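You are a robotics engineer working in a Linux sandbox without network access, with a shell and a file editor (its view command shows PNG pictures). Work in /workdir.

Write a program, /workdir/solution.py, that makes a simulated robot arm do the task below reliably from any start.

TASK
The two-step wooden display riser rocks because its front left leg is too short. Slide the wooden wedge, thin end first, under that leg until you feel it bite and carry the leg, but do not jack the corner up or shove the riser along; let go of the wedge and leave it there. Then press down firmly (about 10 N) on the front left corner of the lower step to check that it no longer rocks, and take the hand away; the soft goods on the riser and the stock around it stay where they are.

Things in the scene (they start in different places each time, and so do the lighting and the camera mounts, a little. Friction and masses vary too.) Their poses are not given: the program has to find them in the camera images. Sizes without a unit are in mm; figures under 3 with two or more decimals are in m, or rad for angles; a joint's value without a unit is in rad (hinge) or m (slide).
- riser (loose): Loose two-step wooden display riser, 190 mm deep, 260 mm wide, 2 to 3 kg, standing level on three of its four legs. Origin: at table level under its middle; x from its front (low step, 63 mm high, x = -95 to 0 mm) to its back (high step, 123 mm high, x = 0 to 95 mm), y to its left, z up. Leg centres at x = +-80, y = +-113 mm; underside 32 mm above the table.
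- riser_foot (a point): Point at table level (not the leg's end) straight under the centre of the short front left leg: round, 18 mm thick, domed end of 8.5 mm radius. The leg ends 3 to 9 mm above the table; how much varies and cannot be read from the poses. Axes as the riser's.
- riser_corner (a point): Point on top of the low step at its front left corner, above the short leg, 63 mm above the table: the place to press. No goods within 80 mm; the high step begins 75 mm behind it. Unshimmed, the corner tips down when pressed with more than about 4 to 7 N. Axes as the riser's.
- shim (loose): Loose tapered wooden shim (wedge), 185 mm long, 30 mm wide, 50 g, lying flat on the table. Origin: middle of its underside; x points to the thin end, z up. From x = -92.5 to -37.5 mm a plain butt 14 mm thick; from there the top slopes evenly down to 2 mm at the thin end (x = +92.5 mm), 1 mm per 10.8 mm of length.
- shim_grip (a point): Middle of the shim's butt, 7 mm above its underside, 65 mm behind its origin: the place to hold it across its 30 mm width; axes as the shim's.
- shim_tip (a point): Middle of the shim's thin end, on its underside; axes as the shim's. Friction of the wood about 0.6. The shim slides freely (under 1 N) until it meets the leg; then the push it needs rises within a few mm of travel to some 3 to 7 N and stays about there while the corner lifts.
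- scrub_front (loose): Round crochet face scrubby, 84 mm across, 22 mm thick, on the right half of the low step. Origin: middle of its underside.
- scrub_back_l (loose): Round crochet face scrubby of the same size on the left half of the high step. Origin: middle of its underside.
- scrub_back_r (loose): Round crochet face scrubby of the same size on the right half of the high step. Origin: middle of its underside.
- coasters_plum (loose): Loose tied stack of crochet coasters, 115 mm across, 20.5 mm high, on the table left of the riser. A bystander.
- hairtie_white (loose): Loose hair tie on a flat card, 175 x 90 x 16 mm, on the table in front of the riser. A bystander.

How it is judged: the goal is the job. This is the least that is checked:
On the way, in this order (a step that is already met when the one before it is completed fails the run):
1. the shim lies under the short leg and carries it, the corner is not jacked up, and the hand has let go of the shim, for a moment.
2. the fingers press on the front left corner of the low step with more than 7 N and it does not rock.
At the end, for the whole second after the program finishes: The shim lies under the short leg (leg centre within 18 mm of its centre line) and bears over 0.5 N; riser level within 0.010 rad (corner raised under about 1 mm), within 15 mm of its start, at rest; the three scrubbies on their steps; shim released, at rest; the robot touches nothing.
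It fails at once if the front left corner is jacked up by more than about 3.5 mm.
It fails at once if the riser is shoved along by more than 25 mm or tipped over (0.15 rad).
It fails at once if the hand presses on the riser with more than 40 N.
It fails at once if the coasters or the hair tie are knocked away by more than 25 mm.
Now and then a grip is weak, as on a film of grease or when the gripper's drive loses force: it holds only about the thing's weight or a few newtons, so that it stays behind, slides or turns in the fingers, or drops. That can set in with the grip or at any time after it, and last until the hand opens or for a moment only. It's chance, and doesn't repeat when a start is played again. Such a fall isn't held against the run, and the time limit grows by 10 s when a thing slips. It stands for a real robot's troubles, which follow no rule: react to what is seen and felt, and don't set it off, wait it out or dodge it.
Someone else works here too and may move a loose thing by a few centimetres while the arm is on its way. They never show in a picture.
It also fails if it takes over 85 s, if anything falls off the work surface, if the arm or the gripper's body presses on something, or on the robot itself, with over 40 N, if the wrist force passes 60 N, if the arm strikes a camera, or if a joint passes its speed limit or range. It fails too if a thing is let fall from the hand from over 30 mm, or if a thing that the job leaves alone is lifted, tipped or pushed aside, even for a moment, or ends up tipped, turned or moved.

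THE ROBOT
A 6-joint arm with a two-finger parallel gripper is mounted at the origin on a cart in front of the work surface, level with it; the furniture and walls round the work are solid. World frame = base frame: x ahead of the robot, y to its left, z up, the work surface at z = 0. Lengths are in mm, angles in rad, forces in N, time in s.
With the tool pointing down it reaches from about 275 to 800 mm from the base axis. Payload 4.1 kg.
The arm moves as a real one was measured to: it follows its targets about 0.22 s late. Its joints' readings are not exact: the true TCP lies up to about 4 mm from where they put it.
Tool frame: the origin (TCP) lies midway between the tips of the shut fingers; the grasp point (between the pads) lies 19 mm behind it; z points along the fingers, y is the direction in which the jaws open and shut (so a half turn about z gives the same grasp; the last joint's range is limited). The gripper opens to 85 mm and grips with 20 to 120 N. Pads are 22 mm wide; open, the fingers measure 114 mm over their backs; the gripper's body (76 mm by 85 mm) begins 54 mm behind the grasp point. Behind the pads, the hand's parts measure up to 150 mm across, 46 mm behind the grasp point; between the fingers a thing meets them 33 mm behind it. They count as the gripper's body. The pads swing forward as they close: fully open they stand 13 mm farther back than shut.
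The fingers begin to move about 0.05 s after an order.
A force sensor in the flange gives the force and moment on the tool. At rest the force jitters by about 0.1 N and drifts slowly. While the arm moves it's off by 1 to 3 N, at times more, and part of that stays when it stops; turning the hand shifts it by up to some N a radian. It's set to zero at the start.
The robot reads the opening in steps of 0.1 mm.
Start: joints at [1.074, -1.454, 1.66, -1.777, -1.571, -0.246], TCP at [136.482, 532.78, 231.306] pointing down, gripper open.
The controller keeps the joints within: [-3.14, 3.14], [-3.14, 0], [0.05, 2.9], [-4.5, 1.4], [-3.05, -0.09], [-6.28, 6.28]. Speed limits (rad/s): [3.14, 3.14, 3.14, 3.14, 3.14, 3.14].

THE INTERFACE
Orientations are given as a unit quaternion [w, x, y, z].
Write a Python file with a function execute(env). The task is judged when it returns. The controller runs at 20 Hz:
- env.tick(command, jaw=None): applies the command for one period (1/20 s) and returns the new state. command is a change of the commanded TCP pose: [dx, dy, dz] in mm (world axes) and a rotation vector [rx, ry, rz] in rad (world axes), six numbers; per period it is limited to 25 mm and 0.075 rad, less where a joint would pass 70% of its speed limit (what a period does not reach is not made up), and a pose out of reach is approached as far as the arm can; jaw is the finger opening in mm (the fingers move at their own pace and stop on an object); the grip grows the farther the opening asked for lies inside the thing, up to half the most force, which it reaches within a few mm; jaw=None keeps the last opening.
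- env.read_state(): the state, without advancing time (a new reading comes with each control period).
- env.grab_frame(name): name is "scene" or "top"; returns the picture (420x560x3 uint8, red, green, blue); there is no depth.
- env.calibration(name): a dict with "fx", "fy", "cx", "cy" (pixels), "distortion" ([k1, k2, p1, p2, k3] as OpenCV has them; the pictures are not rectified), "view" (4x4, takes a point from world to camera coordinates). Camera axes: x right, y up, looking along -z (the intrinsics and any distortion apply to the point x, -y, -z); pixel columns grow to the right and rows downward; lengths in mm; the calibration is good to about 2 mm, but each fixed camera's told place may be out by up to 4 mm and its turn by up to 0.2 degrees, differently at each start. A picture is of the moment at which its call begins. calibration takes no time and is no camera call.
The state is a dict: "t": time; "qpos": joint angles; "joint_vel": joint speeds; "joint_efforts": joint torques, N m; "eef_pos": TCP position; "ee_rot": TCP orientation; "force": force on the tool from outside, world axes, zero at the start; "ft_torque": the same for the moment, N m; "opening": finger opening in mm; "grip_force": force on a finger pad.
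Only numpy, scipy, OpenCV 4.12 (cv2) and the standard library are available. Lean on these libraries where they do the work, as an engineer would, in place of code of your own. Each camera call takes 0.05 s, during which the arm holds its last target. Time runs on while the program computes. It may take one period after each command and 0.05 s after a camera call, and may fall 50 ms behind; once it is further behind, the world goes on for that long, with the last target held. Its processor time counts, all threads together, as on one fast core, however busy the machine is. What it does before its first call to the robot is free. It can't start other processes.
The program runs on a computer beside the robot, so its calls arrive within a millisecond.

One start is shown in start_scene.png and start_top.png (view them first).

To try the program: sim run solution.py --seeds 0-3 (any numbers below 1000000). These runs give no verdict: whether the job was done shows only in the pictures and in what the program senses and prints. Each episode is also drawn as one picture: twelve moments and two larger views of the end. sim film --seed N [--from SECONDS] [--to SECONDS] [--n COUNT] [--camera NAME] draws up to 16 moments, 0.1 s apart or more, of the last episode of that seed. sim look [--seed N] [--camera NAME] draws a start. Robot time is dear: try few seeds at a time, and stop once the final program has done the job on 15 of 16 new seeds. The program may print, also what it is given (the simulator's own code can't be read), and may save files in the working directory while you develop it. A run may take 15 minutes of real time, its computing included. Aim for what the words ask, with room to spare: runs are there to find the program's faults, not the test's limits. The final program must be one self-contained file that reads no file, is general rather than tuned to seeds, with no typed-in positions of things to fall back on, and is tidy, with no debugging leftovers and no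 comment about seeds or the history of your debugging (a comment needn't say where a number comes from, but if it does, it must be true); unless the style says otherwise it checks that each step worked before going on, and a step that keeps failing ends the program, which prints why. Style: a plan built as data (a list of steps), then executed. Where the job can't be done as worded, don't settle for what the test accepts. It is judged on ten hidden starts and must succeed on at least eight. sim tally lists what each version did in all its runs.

View /workdir/start_scene.png

View /workdir/start_top.png

```bash
cd /workdir; ls -la; sim --help; nproc; python3 -c "import matplotlib, PIL"
```

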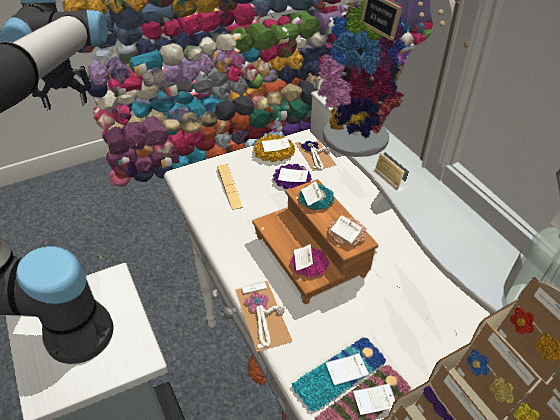

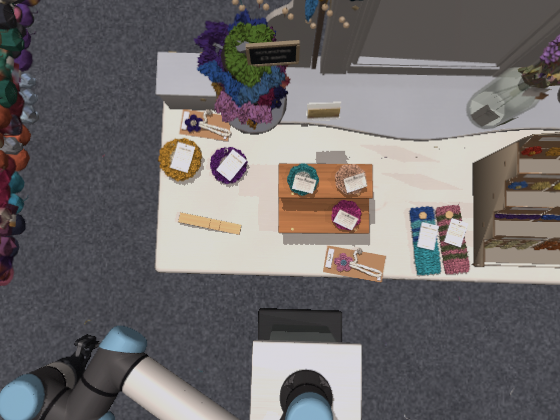

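```text
total 776
drwxr-xr-x  3 agent agent   4096 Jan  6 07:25 .
drwxr-xr-x 23 root  root    4096 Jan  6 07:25 ..
drwxr-xr-x  2 agent agent   4096 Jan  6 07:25 pics
-rw-r--r--  1 agent agent 465971 Jan  1  1970 start_scene.png
-rw-r--r--  1 agent agent 314707 Jan  1  1970 start_top.png
usage: sim [-h] {run,look,film,tally} ...

positional arguments:
  {run,look,film,tally}

options:
  -h, --help            show this help message and exit
4
Traceback (most recent call last):
  File "<string>", line 1, in <module>
    import matplotlib, PIL
ModuleNotFoundError: No module named 'matplotlib'
```

```bash
cd /workdir; sim run --help; sim look --help; sim film --help; mkdir -p d; cat > grab.py <<'E'
import numpy as np, pickle, os, time
def execute(env):
    o={}
    for n in ('scene','top'):
        o[n]=[env.grab_frame(n) for _ in range(2)]; o[n+'_c']=env.calibration(n)
    o['s']=env.read_state()
    k=int(o['top'][0].astype(np.int64).sum())
    print(k,o['s'],o['scene_c'],o['top_c'])
    pickle.dump(o,open('/workdir/d/g%d.pkl'%k,'wb'))
E
time sim run grab.py --seeds 0-7; ls d pics
```

```text
usage: sim run [-h] [--seeds SEEDS] [--film] program

positional arguments:
  program

options:
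  -h, --help     show this help message and exit
  --seeds SEEDS
  --film
usage: sim look [-h] [--seed SEED] [--camera CAMERA]

options:
  -h, --help       show this help message and exit
  --seed SEED
  --camera CAMERA
usage: sim film [-h] [--seed SEED] [--from START] [--to STOP] [--n N]
                [--camera CAMERA]

options:
  -h, --help       show this help message and exit
  --seed SEED
  --from START
  --to STOP
  --n N
  --camera CAMERA
seed 0: ran (1.57 s, 0.07 s of it while the program computed)
  peaks (forces smoothed over 0.04 s; joint_speed as a share of its limit): {'wrist_N': 0.02, 'joint_speed': 0.0}
  printed:
    82008080 {'t': 0.2, 'qpos': array([ 1.073928, -1.453536,  1.659996, -1.777308, -1.570824, -0.246108]), 'joint_vel': array([-0.00158561,  0.0011889 ,  0.00091365, -0.00149491,  0.00159432,
           -0.0008446 ]), 'joint_efforts': array([-3.26469636e-03, -2.78350370e+01, -2.26815249e+01, -2.50556241e+00,
            4.85476828e-03,  4.44804338e-04]), 'eef_pos': array([136.47342987, 532.78126379, 231.32806496]), 'ee_rot': array([2.27689377e-06, 7.89981195e-01, 6.13131071e-01, 2.92198110e-05]), 'force': array([-0.26024372, -0.0721213 , -0.28656838]), 'ft_torque': array([-0.00196179, -0.00224439,  0.00225585]), 'grip_force': 0.0, 'opening': 85.42799999999998} {'fx': 508.4427979781168, 'fy': 508.4427979781168, 'cx': 283.5290947229165, 'cy': 198.4306385101179, 'distortion': array([-0.12525886,  0.        ,  0.        ,  0.        ,  0.        ]), 'view': array([[ 8.84930934e-01, -4.65119961e-01, -2.36783642e-02,
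            -4.15803999e+02],
           [ 3.25881975e-01,  5.82094076e-01,  7.44961358e-01,
            -2.85105759e+02],
           [-3.32713362e-01, -6.66955702e-01,  6.66687265e-01,
            -1.09553029e+03],
           [ 0.00000000e+00,  0.00000000e+00,  0.00000000e+00,
             1.00000000e+00]])} {'fx': 480.0787678450522, 'fy': 480.0787678450522, 'cx': 282.56300034623877, 'cy': 212.38889312749524, 'distortion': array([0.0400327, 0.       , 0.       , 0.       , 0.       ]), 'view': array([[ 4.09496999e-03, -9.99989883e-01,  1.86127032e-03,
             1.04090372e+02],
           [ 9.95965424e-01,  4.24533077e-03,  8.96373285e-02,
            -5.46573829e+02],
           [-8.96443234e-02,  1.48669872e-03,  9.95972733e-01,
            -1.36350672e+03],
           [ 0.00000000e+00,  0.00000000e+00,  0.00000000e+00,
             1.00000000e+00]])}
seed 1: ran (1.5 s)
  peaks (forces smoothed over 0.04 s; joint_speed as a share of its limit): {'wrist_N': 0.02, 'joint_speed': 0.0}
  printed:
    78127408 {'t': 0.2, 'qpos': array([ 1.073904, -1.453476,  1.659984, -1.777308, -1.5708  , -0.246108]), 'joint_vel': array([-0.00097149, -0.0012607 , -0.00168751,  0.00114744, -0.00152219,
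           -0.00286342]), 'joint_efforts': array([ 2.17018137e-04, -2.78328019e+01, -2.26800904e+01, -2.50843281e+00,
            1.41375332e-03,  6.10702114e-03]), 'eef_pos': array([136.48442608, 532.78845117, 231.30186414]), 'ee_rot': array([9.42872910e-07, 7.89988553e-01, 6.13121592e-01, 2.42016705e-06]), 'force': array([-0.09511236, -0.08642845, -0.19651422]), 'ft_torque': array([ 0.00091859, -0.00747479,  0.00227194]), 'grip_force': 0.0, 'opening': 85.42799999999998} {'fx': 508.4427979781168, 'fy': 508.4427979781168, 'cx': 283.5290947229165, 'cy': 198.4306385101179, 'distortion': array([-0.12525886,  0.        ,  0.        ,  0.        ,  0.        ]), 'view': array([[ 8.86012771e-01, -4.63657109e-01, -1.85849462e-03,
            -4.40454803e+02],
           [ 3.09160789e-01,  5.87785595e-01,  7.47614674e-01,
            -3.00277285e+02],
           [-3.45544462e-01, -6.62970723e-01,  6.64130142e-01,
            -1.07484168e+03],
           [ 0.00000000e+00,  0.00000000e+00,  0.00000000e+00,
             1.00000000e+00]])} {'fx': 480.0787678450522, 'fy': 480.0787678450522, 'cx': 282.56300034623877, 'cy': 212.38889312749524, 'distortion': array([0.0400327, 0.       , 0.       , 0.       , 0.       ]), 'view': array([[-1.93556054e-02, -9.99790724e-01,  6.62336438e-03,
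             9.58783303e+01],
           [ 9.97702959e-01, -1.88842118e-02,  6.50552965e-02,
            -5.12488469e+02],
           [-6.49166050e-02,  7.86733489e-03,  9.97859679e-01,
            -1.37415551e+03],
           [ 0.00000000e+00,  0.00000000e+00,  0.00000000e+00,
             1.00000000e+00]])}
seed 2: ran (1.5 s)
  peaks (forces smoothed over 0.04 s; joint_speed as a share of its limit): {'wrist_N': 0.02, 'joint_speed': 0.0}
  printed:
    79710583 {'t': 0.2, 'qpos': array([ 1.073916, -1.453488,  1.660008, -1.77726 , -1.570788, -0.246108]), 'joint_vel': array([-7.49091076e-05, -1.46139132e-04,  8.28198224e-04, -7.97140656e-04,
           -7.24071597e-05, -1.37520608e-03]), 'joint_efforts': array([-2.70374936e-03, -2.78345929e+01, -2.26834193e+01, -2.51297892e+00,
            7.15337478e-03,  4.74559153e-03]), 'eef_pos': array([136.46445474, 532.77193202, 231.29185746]), 'ee_rot': array([ 7.51511402e-06,  7.89984874e-01,  6.13126331e-01, -2.74596776e-05]), 'force': array([-0.14565737, -0.17832617, -0.29296983]), 'ft_torque': array([-9.36884510e-05,  1.17143672e-03,  1.13888487e-04]), 'grip_force': 0.0, 'opening': 85.42799999999998} {'fx': 508.4427979781168, 'fy': 508.4427979781168, 'cx': 283.5290947229165, 'cy': 198.4306385101179, 'distortion': array([-0.12525886,  0.        ,  0.        ,  0.        ,  0.        ]), 'view': array([[ 8.91041054e-01, -4.53901428e-01,  4.39693219e-03,
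            -4.31408542e+02],
           [ 3.01520821e-01,  5.99092182e-01,  7.41736983e-01,
            -2.72348992e+02],
           [-3.39309644e-01, -6.59592337e-01,  6.70676461e-01,
            -1.10275261e+03],
           [ 0.00000000e+00,  0.00000000e+00,  0.00000000e+00,
             1.00000000e+00]])} {'fx': 480.0787678450522, 'fy': 480.0787678450522, 'cx': 282.56300034623877, 'cy': 212.38889312749524, 'distortion': array([0.0400327, 0.       , 0.       , 0.       , 0.       ]), 'view': array([[-2.90507791e-02, -9.99566055e-01, -4.87374927e-03,
             1.09222751e+02],
           [ 9.95897062e-01, -2.93615079e-02,  8.55975713e-02,
            -5.26601183e+02],
           [-8.57035274e-02, -2.36707644e-03,  9.96317872e-01,
            -1.39006418e+03],
           [ 0.00000000e+00,  0.00000000e+00,  0.00000000e+00,
             1.00000000e+00]])}
seed 3: ran (1.56 s, 0.06 s of it while the program computed)
  peaks (forces smoothed over 0.04 s; joint_speed as a share of its limit): {'wrist_N': 0.02, 'joint_speed': 0.0}
  printed:
    80199190 {'t': 0.2, 'qpos': array([ 1.073892, -1.4535  ,  1.659996, -1.77732 , -1.570812, -0.246072]), 'joint_vel': array([-0.00045982, -0.00202331, -0.00351247,  0.00076036, -0.00228035,
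           -0.0017219 ]), 'joint_efforts': array([-1.88121272e-03, -2.78408197e+01, -2.26820843e+01, -2.50851463e+00,
            1.36191708e-03,  2.50468156e-03]), 'eef_pos': array([136.49246229, 532.78296041, 231.31006214]), 'ee_rot': array([1.60986882e-06, 7.90003267e-01, 6.13102632e-01, 1.58199947e-05]), 'force': array([ 0.03977475, -0.18205063,  0.04468739]), 'ft_torque': array([-0.00823583, -0.00482201, -0.0035346 ]), 'grip_force': 0.0, 'opening': 85.42799999999998} {'fx': 508.4427979781168, 'fy': 508.4427979781168, 'cx': 283.5290947229165, 'cy': 198.4306385101179, 'distortion': array([-0.12525886,  0.        ,  0.        ,  0.        ,  0.        ]), 'view': array([[ 9.03338753e-01, -4.28457196e-01,  2.00879949e-02,
            -4.31325782e+02],
           [ 2.70997531e-01,  6.06406793e-01,  7.47550092e-01,
            -2.81754036e+02],
           [-3.32474713e-01, -6.69847171e-01,  6.63901598e-01,
            -1.09704196e+03],
           [ 0.00000000e+00,  0.00000000e+00,  0.00000000e+00,
             1.00000000e+00]])} {'fx': 480.0787678450522, 'fy': 480.0787678450522, 'cx': 282.56300034623877, 'cy': 212.38889312749524, 'distortion': array([0.0400327, 0.       , 0.       , 0.       , 0.       ]), 'view': array([[-1.25720378e-02, -9.99910407e-01, -4.59580806e-03,
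             1.01747690e+02],
           [ 9.97277012e-01, -1.28726795e-02,  7.26144247e-02,
            -5.25192236e+02],
           [-7.26670793e-02, -3.67038244e-03,  9.97349499e-01,
            -1.39097536e+03],
           [ 0.00000000e+00,  0.00000000e+00,  0.00000000e+00,
             1.00000000e+00]])}
seed 4: ran (1.5 s)
  peaks (forces smoothed over 0.04 s; joint_speed as a share of its limit): {'wrist_N': 0.02, 'joint_speed': 0.0}
  printed:
    81360133 {'t': 0.2, 'qpos': array([ 1.073904, -1.453512,  1.66002 , -1.777272, -1.570812, -0.246084]), 'joint_vel': array([ 0.00338321, -0.00346621,  0.00181934,  0.00084664, -0.0014789 ,
           -0.00202724]), 'joint_efforts': array([-3.49403793e-04, -2.78446785e+01, -2.26770431e+01, -2.50984778e+00,
            7.81226201e-03,  1.56034329e-04]), 'eef_pos': array([136.47537494, 532.76487773, 231.30005492]), 'ee_rot': array([ 1.36756352e-05,  7.89995910e-01,  6.13112112e-01, -1.16466629e-05]), 'force': array([ 0.15994639,  0.0016607 , -0.2362073 ]), 'ft_torque': array([ 0.00147611, -0.00539398,  0.00998947]), 'grip_force': 0.0, 'opening': 85.42799999999998} {'fx': 508.4427979781168, 'fy': 508.4427979781168, 'cx': 283.5290947229165, 'cy': 198.4306385101179, 'distortion': array([-0.12525886,  0.        ,  0.        ,  0.        ,  0.        ]), 'view': array([[ 8.88723920e-01, -4.58431468e-01,  3.22236653e-03,
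            -4.37062693e+02],
           [ 3.11509297e-01,  6.09024980e-01,  7.29417941e-01,
            -2.82869204e+02],
           [-3.36350639e-01, -6.47247374e-01,  6.84060731e-01,
            -1.09586044e+03],
           [ 0.00000000e+00,  0.00000000e+00,  0.00000000e+00,
             1.00000000e+00]])} {'fx': 480.0787678450522, 'fy': 480.0787678450522, 'cx': 282.56300034623877, 'cy': 212.38889312749524, 'distortion': array([0.0400327, 0.       , 0.       , 0.       , 0.       ]), 'view': array([[-3.15606807e-02, -9.99484010e-01,  5.96969521e-03,
             1.00509906e+02],
           [ 9.95292446e-01, -3.08796276e-02,  9.18661845e-02,
            -5.49529092e+02],
           [-9.16344405e-02,  8.84095187e-03,  9.95753467e-01,
            -1.35727187e+03],
           [ 0.00000000e+00,  0.00000000e+00,  0.00000000e+00,
             1.00000000e+00]])}
seed 5: ran (1.5 s)
  peaks (forces smoothed over 0.04 s; joint_speed as a share of its limit): {'wrist_N': 0.02, 'joint_speed': 0.0}
  printed:
    78890326 {'t': 0.2, 'qpos': array([ 1.073952, -1.453512,  1.659972, -1.777284, -1.570836, -0.246072]), 'joint_vel': array([ 0.00098156,  0.00036326, -0.00229573,  0.00065331, -0.00108678,
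            0.00055009]), 'joint_efforts': array([-2.19982987e-03, -2.78344116e+01, -2.26829786e+01, -2.50019745e+00,
            7.53114849e-03, -8.70874170e-03]), 'eef_pos': array([136.46522811, 532.78611217, 231.32447137]), 'ee_rot': array([1.25959125e-05, 7.89984874e-01, 6.13126331e-01, 2.06466791e-05]), 'force': array([-0.09091832, -0.10261054,  0.16664543]), 'ft_torque': array([ 0.00137471, -0.0072119 ,  0.00011738]), 'grip_force': 0.0, 'opening': 85.42799999999998} {'fx': 508.4427979781168, 'fy': 508.4427979781168, 'cx': 283.5290947229165, 'cy': 198.4306385101179, 'distortion': array([-0.12525886,  0.        ,  0.        ,  0.        ,  0.        ]), 'view': array([[ 8.76976143e-01, -4.80415240e-01, -1.06790571e-02,
            -4.31273601e+02],
           [ 3.21654102e-01,  5.70364543e-01,  7.55792913e-01,
            -3.22250438e+02],
           [-3.57003478e-01, -6.66247316e-01,  6.54723629e-01,
            -1.06315601e+03],
           [ 0.00000000e+00,  0.00000000e+00,  0.00000000e+00,
             1.00000000e+00]])} {'fx': 480.0787678450522, 'fy': 480.0787678450522, 'cx': 282.56300034623877, 'cy': 212.38889312749524, 'distortion': array([0.0400327, 0.       , 0.       , 0.       , 0.       ]), 'view': array([[-1.84885031e-02, -9.99827014e-01,  2.02901730e-03,
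             1.00502264e+02],
           [ 9.95097205e-01, -1.82037619e-02,  9.72120133e-02,
            -5.34917336e+02],
           [-9.71582613e-02,  3.81637405e-03,  9.95261628e-01,
            -1.38558079e+03],
           [ 0.00000000e+00,  0.00000000e+00,  0.00000000e+00,
             1.00000000e+00]])}
seed 6: ran (1.5 s)
  peaks (forces smoothed over 0.04 s; joint_speed as a share of its limit): {'wrist_N': 0.02, 'joint_speed': 0.0}
  printed:
    72705882 {'t': 0.2, 'qpos': array([ 1.073916, -1.453464,  1.659984, -1.77732 , -1.570788, -0.24612 ]), 'joint_vel': array([ 0.00090755, -0.00024722, -0.00188211,  0.00341758,  0.00060018,
            0.00019309]), 'joint_efforts': array([ 5.93117715e-03, -2.78339866e+01, -2.26822095e+01, -2.50647887e+00,
            5.37737499e-03,  8.45644178e-04]), 'eef_pos': array([136.47710313, 532.7952574 , 231.29666311]), 'ee_rot': array([-4.55048757e-06,  7.89981195e-01,  6.13131072e-01,  7.07968259e-09]), 'force': array([ 0.11097952, -0.10693796, -0.2489329 ]), 'ft_torque': array([-0.00488843,  0.00437265, -0.00383471]), 'grip_force': 0.0, 'opening': 85.42799999999998} {'fx': 508.4427979781168, 'fy': 508.4427979781168, 'cx': 283.5290947229165, 'cy': 198.4306385101179, 'distortion': array([-0.12525886,  0.        ,  0.        ,  0.        ,  0.        ]), 'view': array([[ 8.83155057e-01, -4.68853159e-01, -1.46239599e-02,
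            -4.29496070e+02],
           [ 3.24969126e-01,  5.89050590e-01,  7.39874631e-01,
            -3.14997789e+02],
           [-3.38278306e-01, -6.58176358e-01,  6.72585809e-01,
            -1.08800820e+03],
           [ 0.00000000e+00,  0.00000000e+00,  0.00000000e+00,
             1.00000000e+00]])} {'fx': 480.0787678450522, 'fy': 480.0787678450522, 'cx': 282.56300034623877, 'cy': 212.38889312749524, 'distortion': array([0.0400327, 0.       , 0.       , 0.       , 0.       ]), 'view': array([[ 2.30668323e-02, -9.99727071e-01, -3.70201949e-03,
             7.26705140e+01],
           [ 9.96278004e-01,  2.26793031e-02,  8.31612127e-02,
            -5.27363205e+02],
           [-8.30545563e-02, -5.60650634e-03,  9.96529231e-01,
            -1.39098196e+03],
           [ 0.00000000e+00,  0.00000000e+00,  0.00000000e+00,
             1.00000000e+00]])}
seed 7: ran (1.5 s)
  peaks (forces smoothed over 0.04 s; joint_speed as a share of its limit): {'wrist_N': 0.02, 'joint_speed': 0.0}
  printed:
    70075383 {'t': 0.2, 'qpos': array([ 1.073916, -1.4535  ,  1.660032, -1.77732 , -1.570824, -0.246084]), 'joint_vel': array([-0.00111893,  0.00280374, -0.00092186,  0.00391298, -0.00011954,
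           -0.00208274]), 'joint_efforts': array([-2.42086720e-04, -2.78322059e+01, -2.26797280e+01, -2.50940178e+00,
           -2.76863573e-04, -4.50195700e-03]), 'eef_pos': array([136.47648845, 532.77347626, 231.29264997]), 'ee_rot': array([1.43426497e-05, 7.89992231e-01, 6.13116852e-01, 1.75323947e-06]), 'force': array([-0.03650991, -0.30756875,  0.08358932]), 'ft_torque': array([ 0.00942701, -0.00141995, -0.00147108]), 'grip_force': 0.0, 'opening': 85.42799999999998} {'fx': 508.4427979781168, 'fy': 508.4427979781168, 'cx': 283.5290947229165, 'cy': 198.4306385101179, 'distortion': array([-0.12525886,  0.        ,  0.        ,  0.        ,  0.        ]), 'view': array([[ 8.71692302e-01, -4.89931479e-01, -1.09396720e-02,
            -4.31107320e+02],
           [ 3.26737490e-01,  5.64408323e-01,  7.58080377e-01,
            -3.07934393e+02],
           [-3.65232998e-01, -6.64387230e-01,  6.52069372e-01,
            -1.07720480e+03],
           [ 0.00000000e+00,  0.00000000e+00,  0.00000000e+00,
             1.00000000e+00]])} {'fx': 480.0787678450522, 'fy': 480.0787678450522, 'cx': 282.56300034623877, 'cy': 212.38889312749524, 'distortion': array([0.0400327, 0.       , 0.       , 0.       , 0.       ]), 'view': array([[-1.66502162e-02, -9.99517666e-01,  2.62146229e-02,
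             7.73079916e+01],
           [ 9.97424474e-01, -1.47745495e-02,  7.01863975e-02,
            -5.21376784e+02],
           [-6.97652349e-02,  2.73157252e-02,  9.97189382e-01,
            -1.36940468e+03],
           [ 0.00000000e+00,  0.00000000e+00,  0.00000000e+00,
             1.00000000e+00]])}
8 run
d:
g70075383.pkl
g72705882.pkl
g78127408.pkl
g78890326.pkl
g79710583.pkl
g80199190.pkl
g81360133.pkl
g82008080.pkl

pics:

real	1m59.952s
user	0m0.043s
sys	0m0.013s
```

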